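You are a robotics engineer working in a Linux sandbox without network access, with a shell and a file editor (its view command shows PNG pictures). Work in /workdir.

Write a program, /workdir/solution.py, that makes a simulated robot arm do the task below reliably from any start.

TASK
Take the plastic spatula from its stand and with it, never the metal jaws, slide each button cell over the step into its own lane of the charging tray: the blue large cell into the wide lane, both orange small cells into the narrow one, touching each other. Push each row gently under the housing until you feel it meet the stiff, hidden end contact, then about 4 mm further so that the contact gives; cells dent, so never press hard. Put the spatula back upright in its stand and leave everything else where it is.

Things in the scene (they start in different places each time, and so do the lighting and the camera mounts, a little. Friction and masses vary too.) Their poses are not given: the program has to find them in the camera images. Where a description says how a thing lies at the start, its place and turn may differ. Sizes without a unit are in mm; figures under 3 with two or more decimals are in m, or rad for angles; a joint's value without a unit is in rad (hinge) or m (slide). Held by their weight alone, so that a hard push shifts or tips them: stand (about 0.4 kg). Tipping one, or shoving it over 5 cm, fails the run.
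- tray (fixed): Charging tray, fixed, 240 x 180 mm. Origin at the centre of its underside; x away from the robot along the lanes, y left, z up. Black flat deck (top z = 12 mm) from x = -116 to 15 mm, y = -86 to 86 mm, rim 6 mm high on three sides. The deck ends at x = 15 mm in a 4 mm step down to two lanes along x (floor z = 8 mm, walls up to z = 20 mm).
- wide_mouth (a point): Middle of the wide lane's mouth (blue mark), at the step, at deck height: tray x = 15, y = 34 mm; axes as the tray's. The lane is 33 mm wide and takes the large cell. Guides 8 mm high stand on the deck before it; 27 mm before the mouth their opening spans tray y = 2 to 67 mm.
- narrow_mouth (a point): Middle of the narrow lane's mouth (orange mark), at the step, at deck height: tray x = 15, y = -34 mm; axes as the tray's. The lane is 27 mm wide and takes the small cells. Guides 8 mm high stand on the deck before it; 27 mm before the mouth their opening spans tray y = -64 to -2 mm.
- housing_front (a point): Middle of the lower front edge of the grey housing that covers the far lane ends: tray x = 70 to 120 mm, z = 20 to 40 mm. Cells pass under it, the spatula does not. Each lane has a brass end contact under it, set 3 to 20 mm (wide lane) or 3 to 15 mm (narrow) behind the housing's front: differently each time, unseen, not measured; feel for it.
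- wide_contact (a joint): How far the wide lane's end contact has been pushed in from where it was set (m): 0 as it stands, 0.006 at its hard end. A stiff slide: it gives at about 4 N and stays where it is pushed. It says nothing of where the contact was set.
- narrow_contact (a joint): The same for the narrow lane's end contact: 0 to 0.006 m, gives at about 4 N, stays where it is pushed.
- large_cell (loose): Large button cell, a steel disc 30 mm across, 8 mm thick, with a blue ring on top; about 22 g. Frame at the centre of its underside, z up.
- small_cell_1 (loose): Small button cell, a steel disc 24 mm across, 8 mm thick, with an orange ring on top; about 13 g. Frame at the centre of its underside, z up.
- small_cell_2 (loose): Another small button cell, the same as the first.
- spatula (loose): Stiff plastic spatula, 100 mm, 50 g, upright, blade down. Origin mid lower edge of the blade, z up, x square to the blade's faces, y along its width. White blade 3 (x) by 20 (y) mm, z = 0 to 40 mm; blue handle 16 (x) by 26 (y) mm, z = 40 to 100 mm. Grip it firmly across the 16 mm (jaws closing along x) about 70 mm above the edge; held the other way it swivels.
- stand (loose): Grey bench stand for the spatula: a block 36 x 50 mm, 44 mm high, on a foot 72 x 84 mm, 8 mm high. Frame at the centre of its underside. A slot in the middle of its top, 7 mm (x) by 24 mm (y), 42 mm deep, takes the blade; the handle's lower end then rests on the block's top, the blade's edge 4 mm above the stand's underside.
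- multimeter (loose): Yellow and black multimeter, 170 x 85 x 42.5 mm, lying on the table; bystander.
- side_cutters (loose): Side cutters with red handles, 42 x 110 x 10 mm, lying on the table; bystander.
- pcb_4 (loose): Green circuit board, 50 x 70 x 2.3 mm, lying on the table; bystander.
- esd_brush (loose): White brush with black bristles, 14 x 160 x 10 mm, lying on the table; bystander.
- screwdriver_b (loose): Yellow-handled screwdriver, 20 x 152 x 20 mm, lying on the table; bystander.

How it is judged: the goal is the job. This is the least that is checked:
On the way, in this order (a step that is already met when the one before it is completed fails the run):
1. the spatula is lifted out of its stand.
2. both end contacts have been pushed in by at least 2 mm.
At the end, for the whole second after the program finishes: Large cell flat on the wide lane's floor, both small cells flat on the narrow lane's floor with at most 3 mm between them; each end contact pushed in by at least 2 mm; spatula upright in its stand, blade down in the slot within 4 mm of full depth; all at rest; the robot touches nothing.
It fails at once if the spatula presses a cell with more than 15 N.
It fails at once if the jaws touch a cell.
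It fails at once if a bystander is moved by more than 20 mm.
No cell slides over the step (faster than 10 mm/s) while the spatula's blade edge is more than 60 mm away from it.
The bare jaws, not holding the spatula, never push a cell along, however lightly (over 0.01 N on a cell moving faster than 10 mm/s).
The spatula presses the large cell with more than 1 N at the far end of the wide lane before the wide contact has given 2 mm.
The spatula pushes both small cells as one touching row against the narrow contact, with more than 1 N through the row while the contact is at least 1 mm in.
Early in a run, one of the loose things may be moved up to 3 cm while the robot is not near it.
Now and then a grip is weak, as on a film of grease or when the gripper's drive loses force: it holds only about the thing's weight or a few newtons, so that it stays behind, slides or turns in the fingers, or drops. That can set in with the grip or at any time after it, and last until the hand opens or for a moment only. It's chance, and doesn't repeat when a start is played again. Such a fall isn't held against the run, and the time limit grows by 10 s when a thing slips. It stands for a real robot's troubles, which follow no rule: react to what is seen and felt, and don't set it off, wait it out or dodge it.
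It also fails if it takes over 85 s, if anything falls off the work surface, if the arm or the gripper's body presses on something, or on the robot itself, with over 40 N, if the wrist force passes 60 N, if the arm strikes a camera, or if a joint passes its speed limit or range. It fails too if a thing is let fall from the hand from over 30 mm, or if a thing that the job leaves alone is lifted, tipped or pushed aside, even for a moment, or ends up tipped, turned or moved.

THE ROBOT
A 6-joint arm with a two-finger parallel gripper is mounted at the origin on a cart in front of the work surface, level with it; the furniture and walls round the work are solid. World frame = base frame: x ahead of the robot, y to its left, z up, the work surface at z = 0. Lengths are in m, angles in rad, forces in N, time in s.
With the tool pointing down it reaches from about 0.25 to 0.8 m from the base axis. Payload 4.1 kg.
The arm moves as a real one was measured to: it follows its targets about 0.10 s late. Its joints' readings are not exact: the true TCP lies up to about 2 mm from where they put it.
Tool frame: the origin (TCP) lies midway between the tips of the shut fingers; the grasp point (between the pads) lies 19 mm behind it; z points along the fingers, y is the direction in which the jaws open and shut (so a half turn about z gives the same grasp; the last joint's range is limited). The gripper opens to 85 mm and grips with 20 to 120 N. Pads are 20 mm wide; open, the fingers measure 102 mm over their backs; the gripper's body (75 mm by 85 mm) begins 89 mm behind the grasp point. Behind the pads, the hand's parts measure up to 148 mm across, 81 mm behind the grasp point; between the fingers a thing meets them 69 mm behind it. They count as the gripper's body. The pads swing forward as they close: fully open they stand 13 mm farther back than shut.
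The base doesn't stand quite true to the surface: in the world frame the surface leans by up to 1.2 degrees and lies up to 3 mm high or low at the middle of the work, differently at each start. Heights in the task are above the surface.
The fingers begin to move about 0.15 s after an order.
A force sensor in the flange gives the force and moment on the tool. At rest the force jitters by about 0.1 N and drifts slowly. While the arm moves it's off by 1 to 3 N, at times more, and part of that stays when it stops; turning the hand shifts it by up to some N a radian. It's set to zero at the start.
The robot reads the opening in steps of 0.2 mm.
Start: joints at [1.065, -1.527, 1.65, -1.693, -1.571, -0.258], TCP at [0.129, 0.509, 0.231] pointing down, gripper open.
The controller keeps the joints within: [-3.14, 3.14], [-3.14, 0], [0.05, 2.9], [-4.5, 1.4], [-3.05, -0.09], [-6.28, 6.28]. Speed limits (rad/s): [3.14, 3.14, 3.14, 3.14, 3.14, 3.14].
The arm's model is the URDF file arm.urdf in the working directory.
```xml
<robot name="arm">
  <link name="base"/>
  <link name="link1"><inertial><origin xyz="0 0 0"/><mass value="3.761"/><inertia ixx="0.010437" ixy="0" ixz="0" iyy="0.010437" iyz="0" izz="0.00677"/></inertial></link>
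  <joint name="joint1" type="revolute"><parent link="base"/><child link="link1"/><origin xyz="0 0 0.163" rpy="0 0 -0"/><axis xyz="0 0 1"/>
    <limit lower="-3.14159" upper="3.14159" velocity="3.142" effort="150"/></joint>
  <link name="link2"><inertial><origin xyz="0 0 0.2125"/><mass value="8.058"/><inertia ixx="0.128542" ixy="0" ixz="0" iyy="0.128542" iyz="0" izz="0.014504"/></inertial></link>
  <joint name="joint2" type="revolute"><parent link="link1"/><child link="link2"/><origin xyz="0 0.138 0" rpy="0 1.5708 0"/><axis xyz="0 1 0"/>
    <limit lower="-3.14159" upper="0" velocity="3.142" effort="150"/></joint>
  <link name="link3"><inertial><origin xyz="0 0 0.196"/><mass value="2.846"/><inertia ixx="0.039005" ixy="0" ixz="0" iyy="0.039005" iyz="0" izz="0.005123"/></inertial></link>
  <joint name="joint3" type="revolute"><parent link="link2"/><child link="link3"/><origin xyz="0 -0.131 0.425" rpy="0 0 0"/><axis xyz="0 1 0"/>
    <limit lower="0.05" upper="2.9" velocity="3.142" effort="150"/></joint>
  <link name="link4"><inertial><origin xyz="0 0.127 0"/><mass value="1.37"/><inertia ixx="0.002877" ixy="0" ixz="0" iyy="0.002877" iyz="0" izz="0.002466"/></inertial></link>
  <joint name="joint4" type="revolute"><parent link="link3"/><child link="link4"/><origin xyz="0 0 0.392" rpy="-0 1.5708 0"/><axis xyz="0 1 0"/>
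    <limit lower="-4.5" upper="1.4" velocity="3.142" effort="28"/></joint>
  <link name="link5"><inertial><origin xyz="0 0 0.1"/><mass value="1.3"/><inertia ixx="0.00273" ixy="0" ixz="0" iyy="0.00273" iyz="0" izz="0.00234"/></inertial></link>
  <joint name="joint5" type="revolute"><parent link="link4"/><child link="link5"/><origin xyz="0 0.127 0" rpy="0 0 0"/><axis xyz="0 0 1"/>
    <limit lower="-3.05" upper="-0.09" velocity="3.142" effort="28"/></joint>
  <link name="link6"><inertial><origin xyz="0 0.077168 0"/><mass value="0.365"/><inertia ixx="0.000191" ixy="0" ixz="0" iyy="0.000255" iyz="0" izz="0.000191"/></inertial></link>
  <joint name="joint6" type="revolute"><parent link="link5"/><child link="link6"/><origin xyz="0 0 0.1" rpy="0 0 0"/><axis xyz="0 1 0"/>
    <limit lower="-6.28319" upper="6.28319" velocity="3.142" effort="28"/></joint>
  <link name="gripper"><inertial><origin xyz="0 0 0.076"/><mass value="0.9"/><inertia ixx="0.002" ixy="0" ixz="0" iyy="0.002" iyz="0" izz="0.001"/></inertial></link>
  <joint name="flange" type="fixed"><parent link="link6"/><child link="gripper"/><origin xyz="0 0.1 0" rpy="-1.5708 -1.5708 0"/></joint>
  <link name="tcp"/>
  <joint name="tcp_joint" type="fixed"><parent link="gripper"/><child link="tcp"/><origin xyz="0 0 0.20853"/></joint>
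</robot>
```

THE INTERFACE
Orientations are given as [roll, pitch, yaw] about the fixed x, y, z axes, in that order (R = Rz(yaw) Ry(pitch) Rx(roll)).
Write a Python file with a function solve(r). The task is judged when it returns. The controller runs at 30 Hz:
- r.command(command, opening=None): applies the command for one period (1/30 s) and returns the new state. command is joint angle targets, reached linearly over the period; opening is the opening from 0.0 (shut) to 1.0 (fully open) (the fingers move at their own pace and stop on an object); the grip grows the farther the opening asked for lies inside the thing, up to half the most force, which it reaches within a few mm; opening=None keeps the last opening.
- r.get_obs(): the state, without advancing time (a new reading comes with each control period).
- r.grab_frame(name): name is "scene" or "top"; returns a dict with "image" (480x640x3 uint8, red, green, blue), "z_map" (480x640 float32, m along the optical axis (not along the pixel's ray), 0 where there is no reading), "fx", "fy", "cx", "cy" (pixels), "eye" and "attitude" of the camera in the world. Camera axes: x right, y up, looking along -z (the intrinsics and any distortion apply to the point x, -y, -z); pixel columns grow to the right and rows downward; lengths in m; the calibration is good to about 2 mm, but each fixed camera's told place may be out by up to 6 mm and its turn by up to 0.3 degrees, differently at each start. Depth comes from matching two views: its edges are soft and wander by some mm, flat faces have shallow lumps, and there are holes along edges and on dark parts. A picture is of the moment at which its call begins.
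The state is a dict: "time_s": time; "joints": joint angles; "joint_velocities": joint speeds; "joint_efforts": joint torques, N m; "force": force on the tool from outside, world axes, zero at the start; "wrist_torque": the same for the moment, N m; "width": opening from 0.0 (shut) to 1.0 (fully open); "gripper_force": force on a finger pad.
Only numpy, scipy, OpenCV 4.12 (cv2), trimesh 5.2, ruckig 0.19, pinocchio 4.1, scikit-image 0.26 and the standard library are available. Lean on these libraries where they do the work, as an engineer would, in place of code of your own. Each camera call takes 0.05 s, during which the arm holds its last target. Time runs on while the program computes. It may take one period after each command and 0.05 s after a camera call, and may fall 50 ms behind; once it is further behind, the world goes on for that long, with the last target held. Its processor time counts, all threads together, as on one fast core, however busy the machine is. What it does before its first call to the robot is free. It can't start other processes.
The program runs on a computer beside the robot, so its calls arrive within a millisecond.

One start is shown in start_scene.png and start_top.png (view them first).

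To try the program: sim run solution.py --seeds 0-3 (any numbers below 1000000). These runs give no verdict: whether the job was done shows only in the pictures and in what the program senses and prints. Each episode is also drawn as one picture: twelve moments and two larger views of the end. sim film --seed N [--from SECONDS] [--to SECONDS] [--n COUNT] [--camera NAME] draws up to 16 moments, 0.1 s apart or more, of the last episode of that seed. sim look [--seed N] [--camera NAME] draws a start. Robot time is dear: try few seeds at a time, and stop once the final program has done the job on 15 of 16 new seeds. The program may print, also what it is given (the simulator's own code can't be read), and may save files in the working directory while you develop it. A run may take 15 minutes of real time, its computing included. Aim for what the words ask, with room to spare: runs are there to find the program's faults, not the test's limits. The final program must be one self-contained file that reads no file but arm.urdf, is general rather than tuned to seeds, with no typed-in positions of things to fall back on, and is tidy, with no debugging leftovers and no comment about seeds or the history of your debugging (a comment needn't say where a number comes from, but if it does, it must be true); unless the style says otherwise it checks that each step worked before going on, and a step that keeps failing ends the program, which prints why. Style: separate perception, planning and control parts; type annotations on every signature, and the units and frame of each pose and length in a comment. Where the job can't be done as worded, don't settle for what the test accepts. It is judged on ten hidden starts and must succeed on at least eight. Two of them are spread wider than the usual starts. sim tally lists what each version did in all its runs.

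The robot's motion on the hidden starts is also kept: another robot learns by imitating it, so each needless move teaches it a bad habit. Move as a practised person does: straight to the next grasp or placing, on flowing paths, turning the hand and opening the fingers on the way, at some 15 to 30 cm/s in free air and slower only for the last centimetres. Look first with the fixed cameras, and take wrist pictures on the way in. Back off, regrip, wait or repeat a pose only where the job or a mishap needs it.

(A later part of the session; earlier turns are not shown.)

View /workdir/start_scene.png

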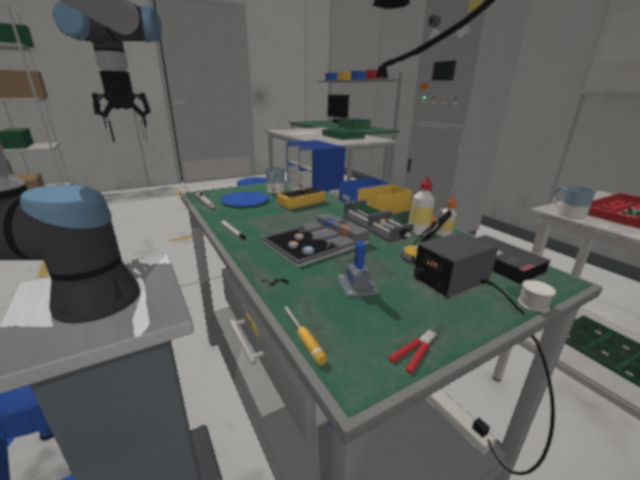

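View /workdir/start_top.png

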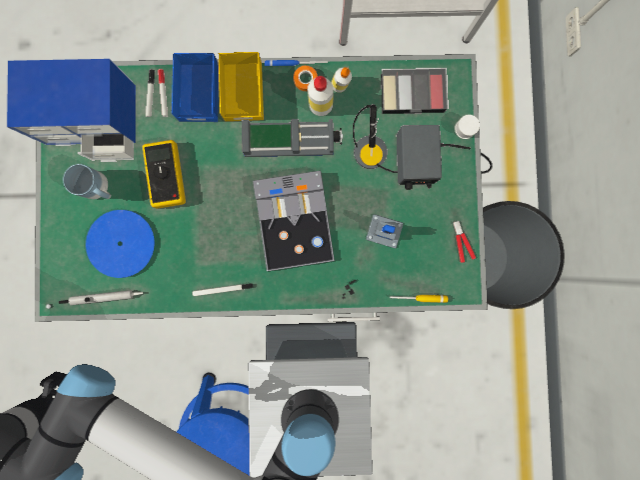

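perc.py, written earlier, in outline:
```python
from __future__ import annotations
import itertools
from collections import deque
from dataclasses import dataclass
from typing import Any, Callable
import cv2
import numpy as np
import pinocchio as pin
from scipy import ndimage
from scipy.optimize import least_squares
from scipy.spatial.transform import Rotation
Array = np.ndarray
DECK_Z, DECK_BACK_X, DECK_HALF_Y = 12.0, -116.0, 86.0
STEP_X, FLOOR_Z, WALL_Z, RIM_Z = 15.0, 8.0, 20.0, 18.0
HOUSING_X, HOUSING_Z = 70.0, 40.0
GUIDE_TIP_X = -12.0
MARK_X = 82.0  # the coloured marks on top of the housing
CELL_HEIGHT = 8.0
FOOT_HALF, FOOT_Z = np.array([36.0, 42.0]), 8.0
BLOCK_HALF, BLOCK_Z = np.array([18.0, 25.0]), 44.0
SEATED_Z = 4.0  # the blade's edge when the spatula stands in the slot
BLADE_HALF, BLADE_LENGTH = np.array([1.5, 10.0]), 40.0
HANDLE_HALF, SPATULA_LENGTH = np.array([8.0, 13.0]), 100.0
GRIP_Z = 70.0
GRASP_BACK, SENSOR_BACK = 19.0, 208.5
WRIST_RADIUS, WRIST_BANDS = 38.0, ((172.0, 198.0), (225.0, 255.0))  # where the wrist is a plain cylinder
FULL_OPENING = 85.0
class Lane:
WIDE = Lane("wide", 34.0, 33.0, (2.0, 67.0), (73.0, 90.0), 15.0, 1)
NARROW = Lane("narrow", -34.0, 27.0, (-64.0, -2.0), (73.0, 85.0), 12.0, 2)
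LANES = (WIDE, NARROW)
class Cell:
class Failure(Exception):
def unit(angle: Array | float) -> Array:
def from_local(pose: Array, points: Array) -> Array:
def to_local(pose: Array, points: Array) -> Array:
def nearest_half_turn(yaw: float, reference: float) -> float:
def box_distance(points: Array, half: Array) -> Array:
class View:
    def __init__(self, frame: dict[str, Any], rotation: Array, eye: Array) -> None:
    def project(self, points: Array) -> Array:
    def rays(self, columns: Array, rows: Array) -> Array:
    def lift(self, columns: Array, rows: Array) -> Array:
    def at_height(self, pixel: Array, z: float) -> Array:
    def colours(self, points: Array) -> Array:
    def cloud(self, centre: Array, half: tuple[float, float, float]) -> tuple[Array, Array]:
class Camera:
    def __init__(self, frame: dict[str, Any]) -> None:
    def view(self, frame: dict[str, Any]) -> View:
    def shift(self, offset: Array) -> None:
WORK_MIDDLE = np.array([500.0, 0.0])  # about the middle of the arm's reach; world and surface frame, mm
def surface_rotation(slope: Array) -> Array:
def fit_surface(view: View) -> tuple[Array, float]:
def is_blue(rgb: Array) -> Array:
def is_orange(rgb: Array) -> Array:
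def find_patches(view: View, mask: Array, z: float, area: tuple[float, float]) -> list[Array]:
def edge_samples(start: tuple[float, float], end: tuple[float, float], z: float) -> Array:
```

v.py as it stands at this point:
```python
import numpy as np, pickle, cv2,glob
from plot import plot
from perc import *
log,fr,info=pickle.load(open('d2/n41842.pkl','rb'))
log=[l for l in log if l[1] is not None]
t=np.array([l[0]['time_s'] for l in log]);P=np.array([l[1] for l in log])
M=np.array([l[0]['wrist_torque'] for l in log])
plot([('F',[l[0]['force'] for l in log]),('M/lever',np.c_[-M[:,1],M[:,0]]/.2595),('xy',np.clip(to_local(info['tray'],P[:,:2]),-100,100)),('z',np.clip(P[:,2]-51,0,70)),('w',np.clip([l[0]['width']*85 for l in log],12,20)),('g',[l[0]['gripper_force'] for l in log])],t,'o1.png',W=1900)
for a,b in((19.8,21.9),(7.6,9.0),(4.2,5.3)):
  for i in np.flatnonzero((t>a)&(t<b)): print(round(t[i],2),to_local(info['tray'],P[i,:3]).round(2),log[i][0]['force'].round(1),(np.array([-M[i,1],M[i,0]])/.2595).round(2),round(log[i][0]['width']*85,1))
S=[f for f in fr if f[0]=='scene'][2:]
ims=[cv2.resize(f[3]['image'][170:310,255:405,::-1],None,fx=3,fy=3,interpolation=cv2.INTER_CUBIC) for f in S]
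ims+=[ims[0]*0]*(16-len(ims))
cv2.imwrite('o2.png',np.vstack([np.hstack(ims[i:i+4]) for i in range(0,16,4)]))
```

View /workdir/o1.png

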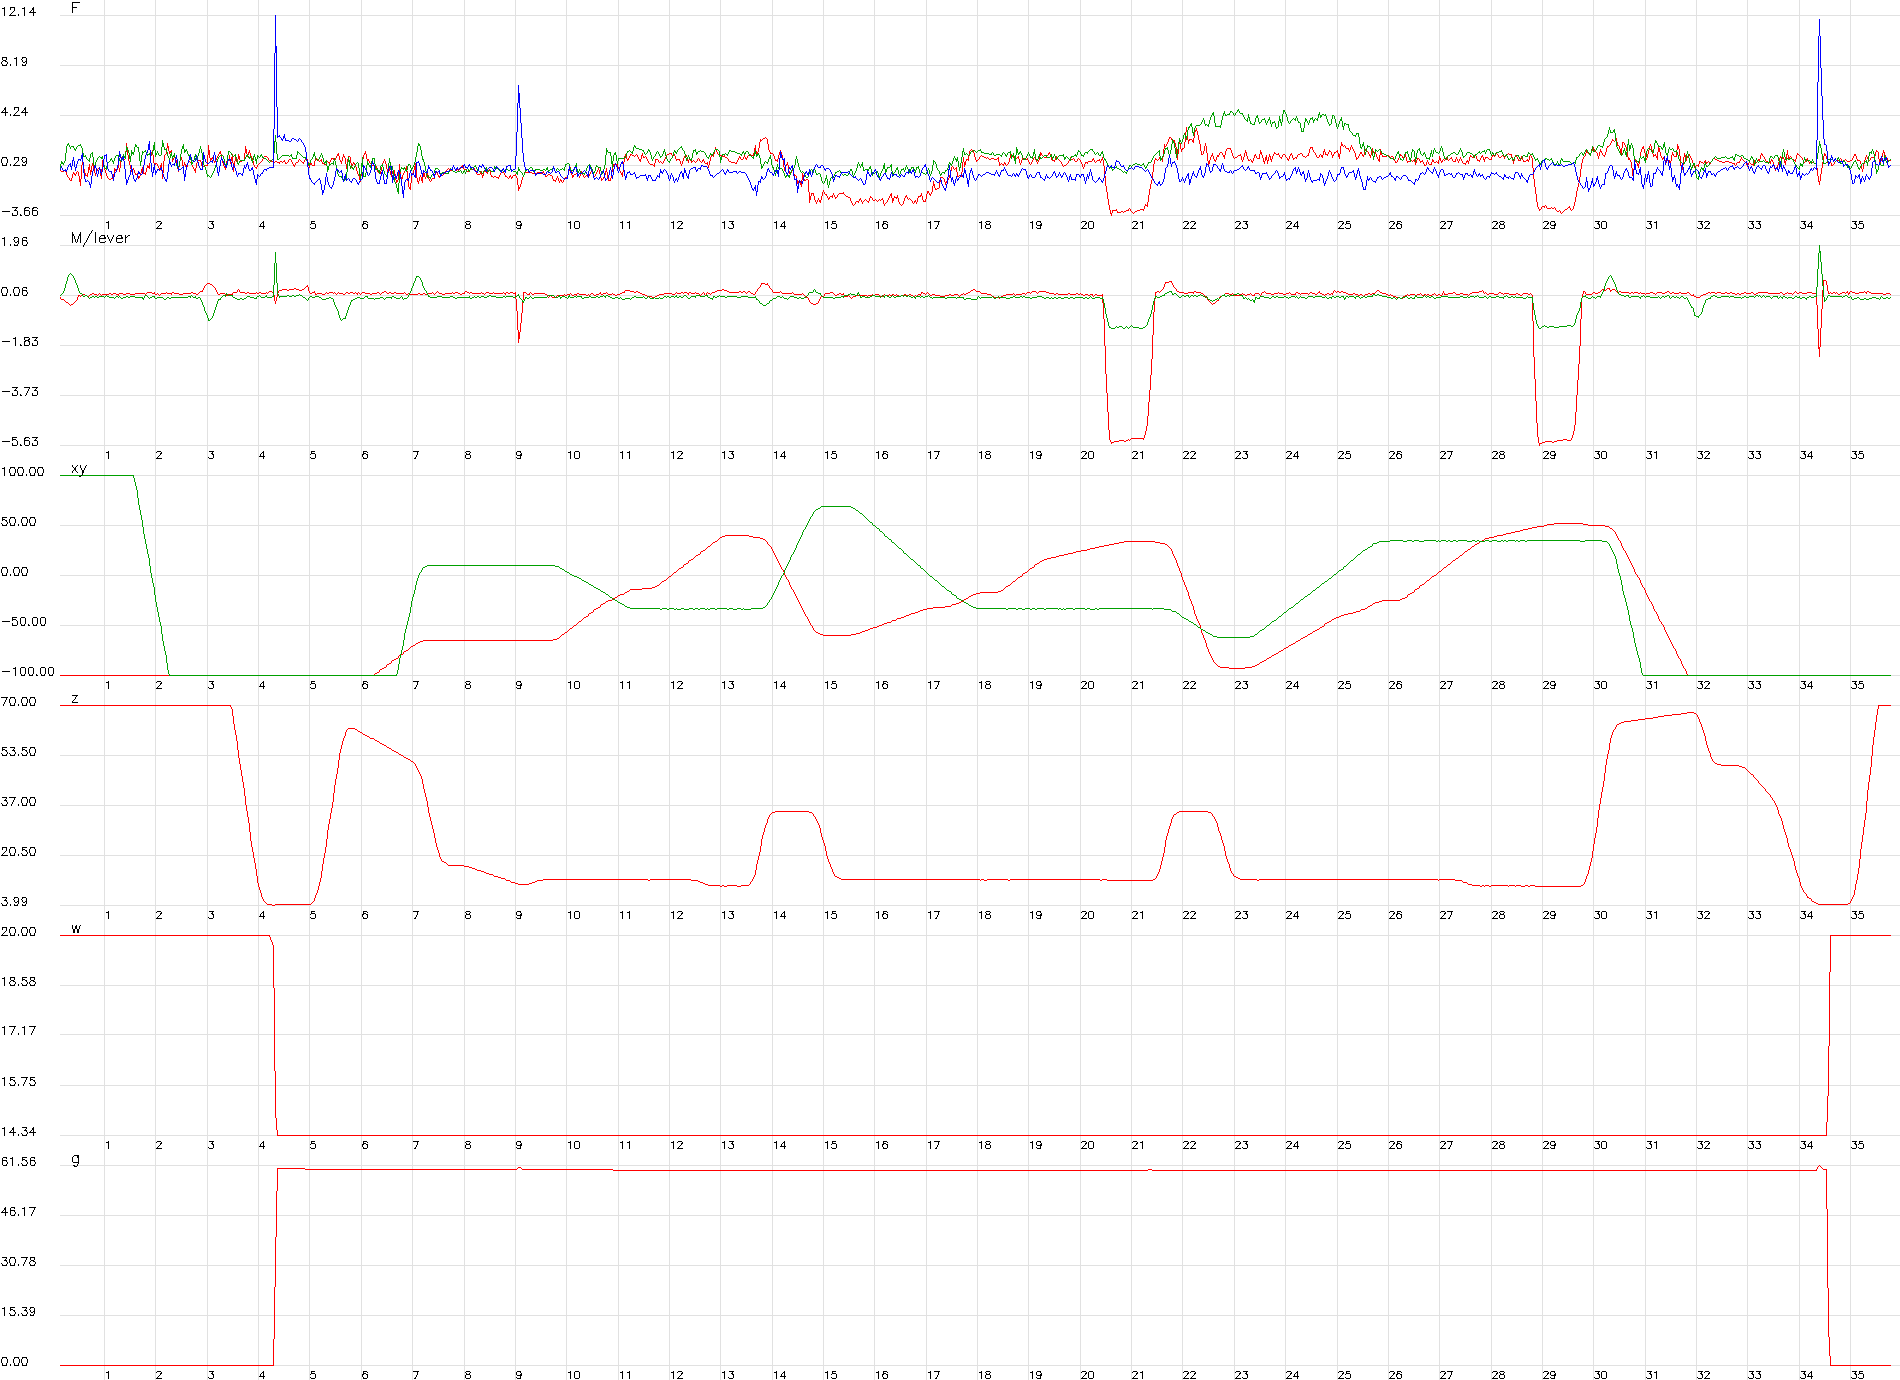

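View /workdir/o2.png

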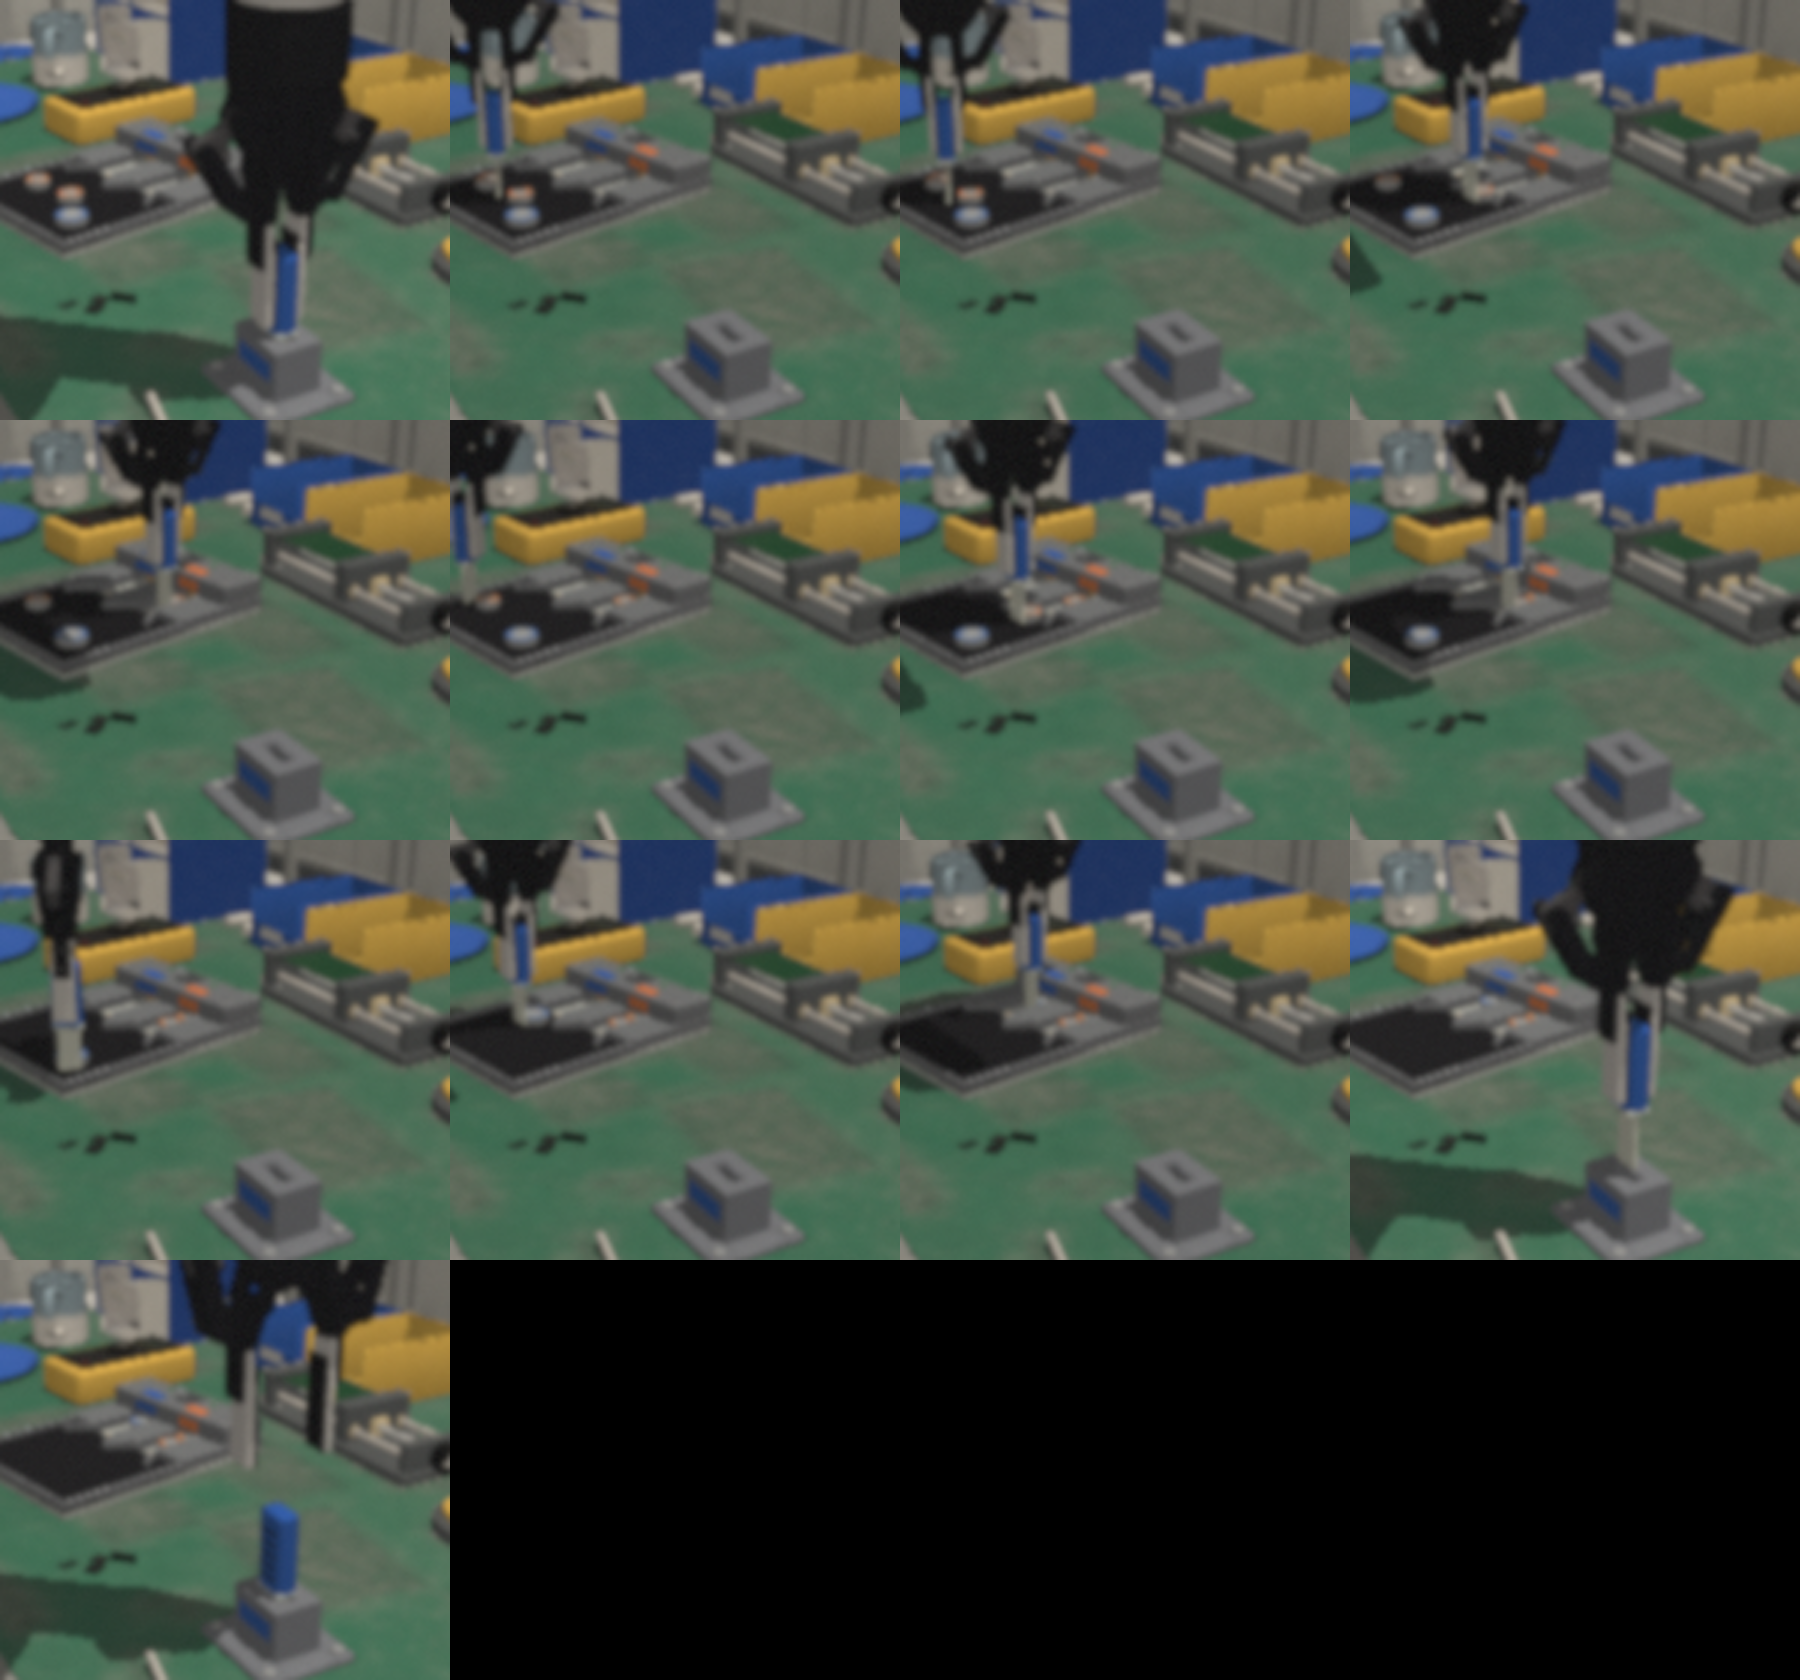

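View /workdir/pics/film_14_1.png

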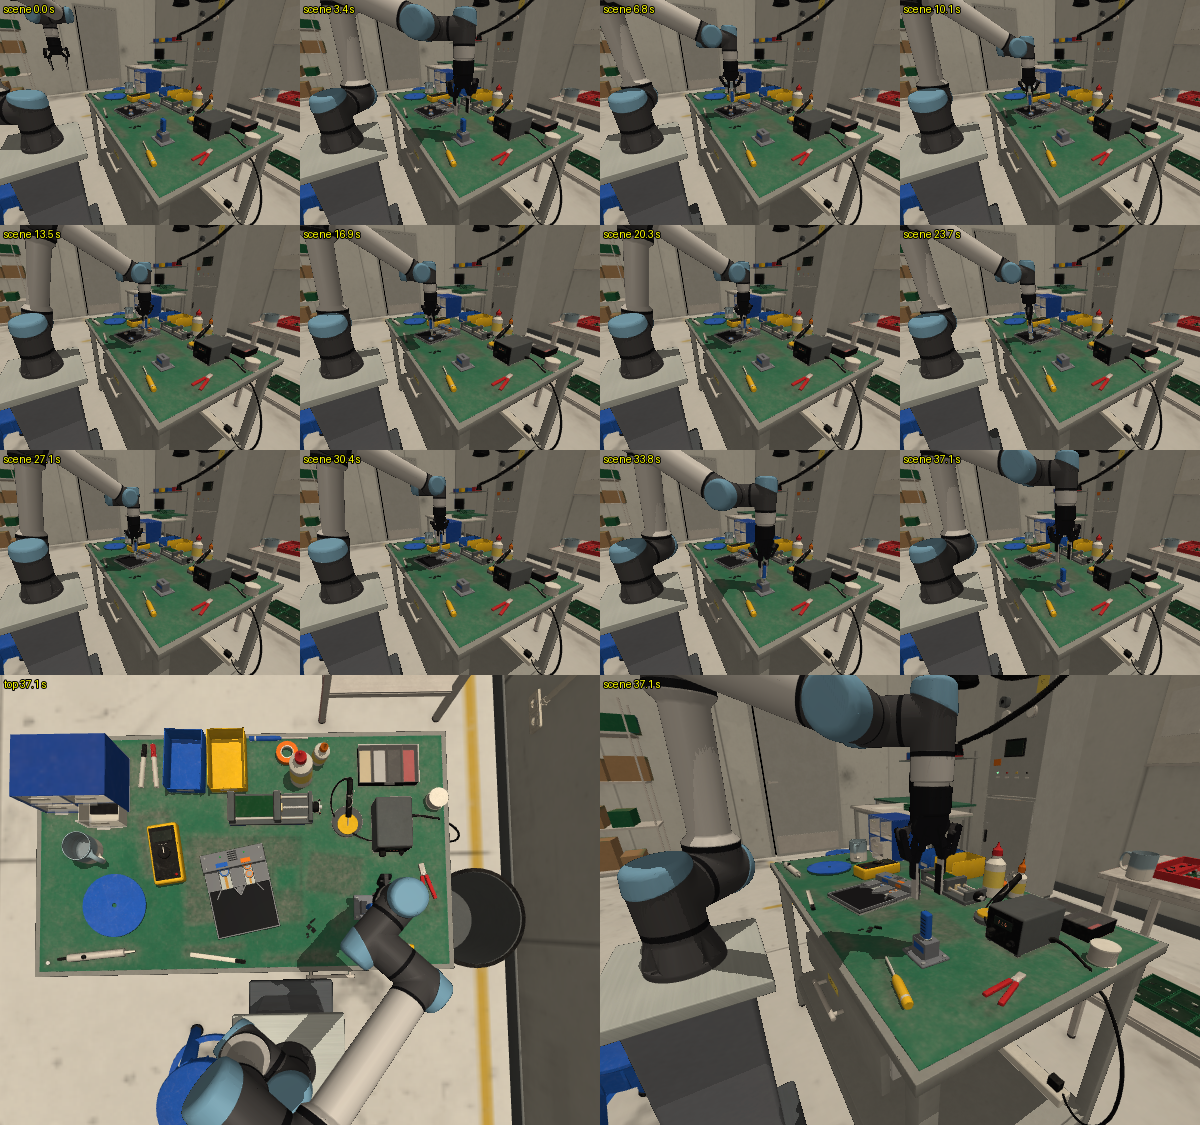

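```bash
cd /workdir; cat > v.py <<'E'
import numpy as np, pickle, cv2,glob
from perc import *
np.set_printoptions(precision=1,suppress=True,linewidth=200)
rows=[];decks=[];tops=[]
for fn in sorted(glob.glob('d2/n*')):
    log,fr,info=pickle.load(open(fn,'rb'));cs=Camera.__new__(Camera);cs.__dict__=info['cs'];ct=Camera.__new__(Camera);ct.__dict__=info['ct'];tray=info['tray']
    ims=[];dk=[]
    for n,t,p,f,_ in fr[3:-1]:
        if n=='top':
            T=ct.view(f);pose,seen=fit_edges(T,info['stand'],FOOT_EDGES);print('  top',round(t,1),(pose-info['stand'])*[1,1,57],round(seen,2),[(c.lane.name,c.xy) for c in find_cells(T,tray)]);continue
        S=cs.view(f);hp=np.array([p[0],p[1],p[3]])
        P,C=S.cloud(p[:3]+[0,0,10],(35,35,70));L=to_local(hp,P);L[:,2]-=p[2]-51
        b=is_blue(C)&(L[:,2]>25)
        bl=(L[:,2]>12)&(L[:,2]<36)&(abs(L[:,0])<6)
        print(round(t,1),'yaw',round(np.degrees(p[3])),'blue',b.sum(),np.percentile(L[b,2],[3,50,97]) if b.any() else '',L[b].mean(0) if b.any() else '','blade',bl.sum(),np.median(L[bl],0) if bl.any() else '','wrist',wrist_offset(S,p[:3]))
        im=np.full((300,150,3),255,np.uint8)
        for l,c in zip(L,C):
            if abs(l[0])<9: cv2.circle(im,(int(75+l[1]*2),int(280-l[2]*2)),2,[int(x) for x in c[::-1]],-1)
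        cv2.rectangle(im,(55,200),(95,280),(0,0,255));cv2.rectangle(im,(49,80),(101,200),(0,0,255));ims.append(im)
        if to_local(tray,p[:2])[0]>20 or len(ims)==1:
            P,C=S.cloud(from_local(tray,[-50,0,18]),(110,110,14));L=to_local(tray,P);im=np.full((300,400,3),255,np.uint8)
            for l,c in zip(L,C): cv2.circle(im,(int(200-l[1]*2),int(40-l[0]*2)),3,[int(x*1.5) for x in c[::-1]],-1)
            if len(dk)<4: dk.append(im)
    rows.append(np.hstack(ims[:12]));decks.append(np.hstack(dk))
cv2.imwrite('o1.png',np.vstack(rows));cv2.imwrite('o2.png',np.vstack(decks))
E
python v.py
```

View /workdir/o1.png

View /workdir/o2.png

```text
  top 4.2 [0.1 0.2 0.4] 0.4 [('wide', array([-60.3,  46.8])), ('narrow', array([-73.1,  -5.8])), ('narrow', array([-48. , -42.6]))]
4.7 yaw 18 blue 109 [25.6 73.7 98.1] [ -5.1 -10.1  71. ] blade 31 [ -0.1 -25.4  26.1] wrist [0.8 0.2]
7.6 yaw -23 blue 74 [49.5 75.1 98. ] [ -1.4 -10.5  75.4] blade 5 [-0.6 20.8 27.9] wrist [-0.2 -0.9]
9.4 yaw -23 blue 69 [50.1 74.5 97.1] [ -1.2 -13.7  74. ] blade 2 [ 0.1  3.3 34.8] wrist [-0.1 -1.2]
11.2 yaw -11 blue 67 [49.4 73.3 96.6] [ -1.9 -11.5  74.5] blade 9 [ 2.2 14.3 22. ] wrist [-0.6 -0.8]
14.9 yaw -11 blue 68 [27.3 75.3 98.3] [ -0.  -10.2  72.2] blade 17 [ 0.3  1.9 23.4] wrist [ 0.4 -0.8]
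  top 14.9 [-0.2 -0.5  0.1] 0.93 [('narrow', array([-73.1,  -5.8]))]
16.9 yaw 1 blue 78 [48.1 72.6 98.4] [ -2.5 -11.8  74.2] blade 18 [-0.7  0.7 24.3] wrist [-0.7 -0.6]
18.4 yaw -10 blue 73 [48.8 73.8 95.9] [ -1.9 -11.9  73.9] blade 21 [-0.7  6.9 22.9] wrist [-0.5 -0.6]
20.4 yaw -11 blue 77 [50.  77.6 98.5] [ -1.6 -11.   76.9] blade 25 [-0.7  2.1 20.9] wrist [-0.2 -0.7]
  top 20.4 [-0.3 -0.4  0.1] 1.0 []
22.4 yaw -35 blue 76 [49.2 77.8 98.2] [ -1.  -12.4  76.2] blade 21 [-0.7  2.5 21.1] wrist [-1.1 -0.4]
24.4 yaw -11 blue 79 [49.7 76.4 98.8] [ -1.7 -12.4  75.8] blade 19 [-0.6  6.9 19.6] wrist [-0.3 -0.3]
27.8 yaw -11 blue 78 [48.4 77.  98.1] [ -2.3 -12.   75.6] blade 24 [-1.5  2.2 23.2] wrist [ 0.2 -1.1]
  top 27.9 [-0.2 -0.4  0. ] 1.0 []
30.2 yaw 18 blue 106 [48.  75.1 99.3] [ -3.8 -11.4  74.6] blade 49 [-0.5 -2.2 23.6] wrist [0.5 0.4]
  top 30.3 [0.6 0.1 1.7] 0.35 [('narrow', array([ 48.8, -34.6])), ('narrow', array([ 61.3, -19.5]))]
  top 4.0 [0.6 0.3 0.7] 0.26 [('wide', array([-51.4,  45.8])), ('narrow', array([-81.4, -46.6])), ('narrow', array([-58.3,   2.5]))]
4.6 yaw 8 blue 97 [25.9 72.9 98.2] [ -5.9 -11.4  71.4] blade 40 [  0.2 -25.5  24.2] wrist [-0.1 -0.3]
7.6 yaw -29 blue 45 [51.5 74.4 95.8] [ -0.5 -11.4  74.9] blade 2 [-0.6 23.  23. ] wrist [1.6 0.1]
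9.4 yaw -29 blue 46 [49.4 73.3 96.1] [ -0.4 -13.1  73.7] blade 1 [-2.6 12.8 31.4] wrist [ 0.5 -0.2]
10.8 yaw -13 blue 44 [50.3 75.6 94.8] [ -1.7 -12.8  74.6] blade 6 [ 3.9 17.8 21. ] wrist [ 1.  -0.7]
15.1 yaw -13 blue 43 [26.8 68.9 93. ] [  0.5 -11.8  66.5] blade 9 [ 2.2  7.3 19. ] wrist [1.  1.1]
  top 15.1 [-0. -0.  0.] 0.99 [('narrow', array([-81.4, -46.6])), ('narrow', array([-58.3,   2.4]))]
17.4 yaw -1 blue 53 [48.9 73.4 97.4] [ -2.2 -12.7  74.7] blade 18 [ 0.7  3.2 20.5] wrist [0.2 0.2]
19.4 yaw -13 blue 53 [49.5 74.2 97.7] [ -2.1 -13.8  73.9] blade 6 [ 0.9  4.3 17.2] wrist [ 1.4 -0.5]
21.5 yaw -13 blue 48 [50.6 73.9 94.9] [ -2.5 -13.6  73.8] blade 8 [ 2.8  9.5 26.5] wrist [1.1 0.5]
  top 21.6 [-0.1  0.3 -0.1] 0.94 [('wide', array([-121.,  -22.]))]
23.4 yaw -49 blue 41 [49.5 76.6 99.1] [  0.5 -13.1  75.7] blade 14 [-0.6  1.2 19.9] wrist [0.9 0.1]
25.4 yaw -13 blue 55 [49.6 72.7 96.7] [ -2.  -11.9  73.4] blade 3 [ 2.2  9.5 14.5] wrist [ 1.3 -0.6]
28.9 yaw -13 blue 49 [50.1 73.7 93.9] [ -2.7 -11.7  74.1] blade 12 [ 2.7  6.3 23.2] wrist [1.  0.3]
  top 28.9 [-0.1  0.3 -0.1] 0.94 [('wide', array([-121.,  -22.]))]
31.4 yaw 8 blue 98 [ 47.4  74.7 122.6] [ -2.8 -11.3  75.5] blade 46 [-2.5 -1.6 22.2] wrist [ 0.2 -0.2]
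  top 31.4 [-0.   0.3 -0.1] 0.28 [('narrow', array([ 51.5, -35.6]))]
  top 4.2 [ 0.1  0.9 -0.3] 0.32 [('wide', array([-79.8, -45.7])), ('narrow', array([-50.7,  -1. ])), ('narrow', array([-53.4,  51.6]))]
4.8 yaw -1 blue 164 [26.3 76.5 98.4] [ -4.  -10.8  74. ] blade 57 [ -0.9 -25.3  24. ] wrist [-0.1  0.7]
7.6 yaw -25 blue 80 [48.8 77.1 97.9] [ -1.5 -14.3  75.7] blade 6 [-1.3 13.7 23.8] wrist [-0.8 -1. ]
9.4 yaw -25 blue 73 [49.5 74.1 96.5] [ -1.4 -15.   74.6] blade 3 [-2.1  7.1 30.3] wrist [-0.7 -0.7]
11.3 yaw 11 blue 59 [50.4 76.1 99.1] [ -4.6 -13.   75.6] blade 35 [-2.5 -4.1 22.6] wrist [-0.6 -0.8]
13.2 yaw 11 blue 56 [49.4 77.4 99.4] [ -3.8 -11.6  76.4] blade 27 [-0.5 -0.8 22.8] wrist [-0.7 -0.8]
  top 13.2 [-0. -0.  0.] 1.0 []
15.2 yaw -57 blue 55 [ 48.2  75.3 128.8] [ -2.7 -11.7  77.2] blade 23 [-0.3 -4.5 23.5] wrist [-0.8 -1.5]
18.1 yaw 11 blue 62 [ 49.5  79.7 100.1] [ -4.4 -12.6  77.7] blade 27 [-3.1 -2.  21.1] wrist [-0.7 -1. ]
21.1 yaw 11 blue 55 [49.8 75.5 98.9] [ -5.  -11.7  75.7] blade 35 [-2.4 -3.8 22.7] wrist [-0.  -0.9]
  top 21.1 [-0.  0.  0.] 1.0 [('wide', array([-121.,   40.]))]
23.0 yaw 63 blue 2 [39.8 41.1 42.4] [ 20.2 -10.9  41.1] blade 45 [-2.1 -0.3 24.6] wrist [-0.1 -0.3]
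25.9 yaw 12 blue 60 [50.7 78.8 99.3] [ -4.2 -13.2  77.5] blade 31 [-1.5 -3.1 23. ] wrist [-1.2 -1.2]
29.4 yaw 11 blue 49 [30.3 75.3 99. ] [ -2.6 -12.9  72.7] blade 27 [-1.7 -5.  21.2] wrist [-0.4 -1.8]
  top 29.4 [-0. -0. -0.] 1.0 [('narrow', array([ 45.6, -35. ]))]
32.4 yaw -1 blue 173 [47.2 75.8 97.9] [ -3.3 -11.6  75.1] blade 45 [-2.2 -3.4 23.4] wrist [0.2 0.2]
  top 32.5 [0.3 0.9 0.4] 0.46 [('narrow', array([ 45.6, -35. ]))]
```

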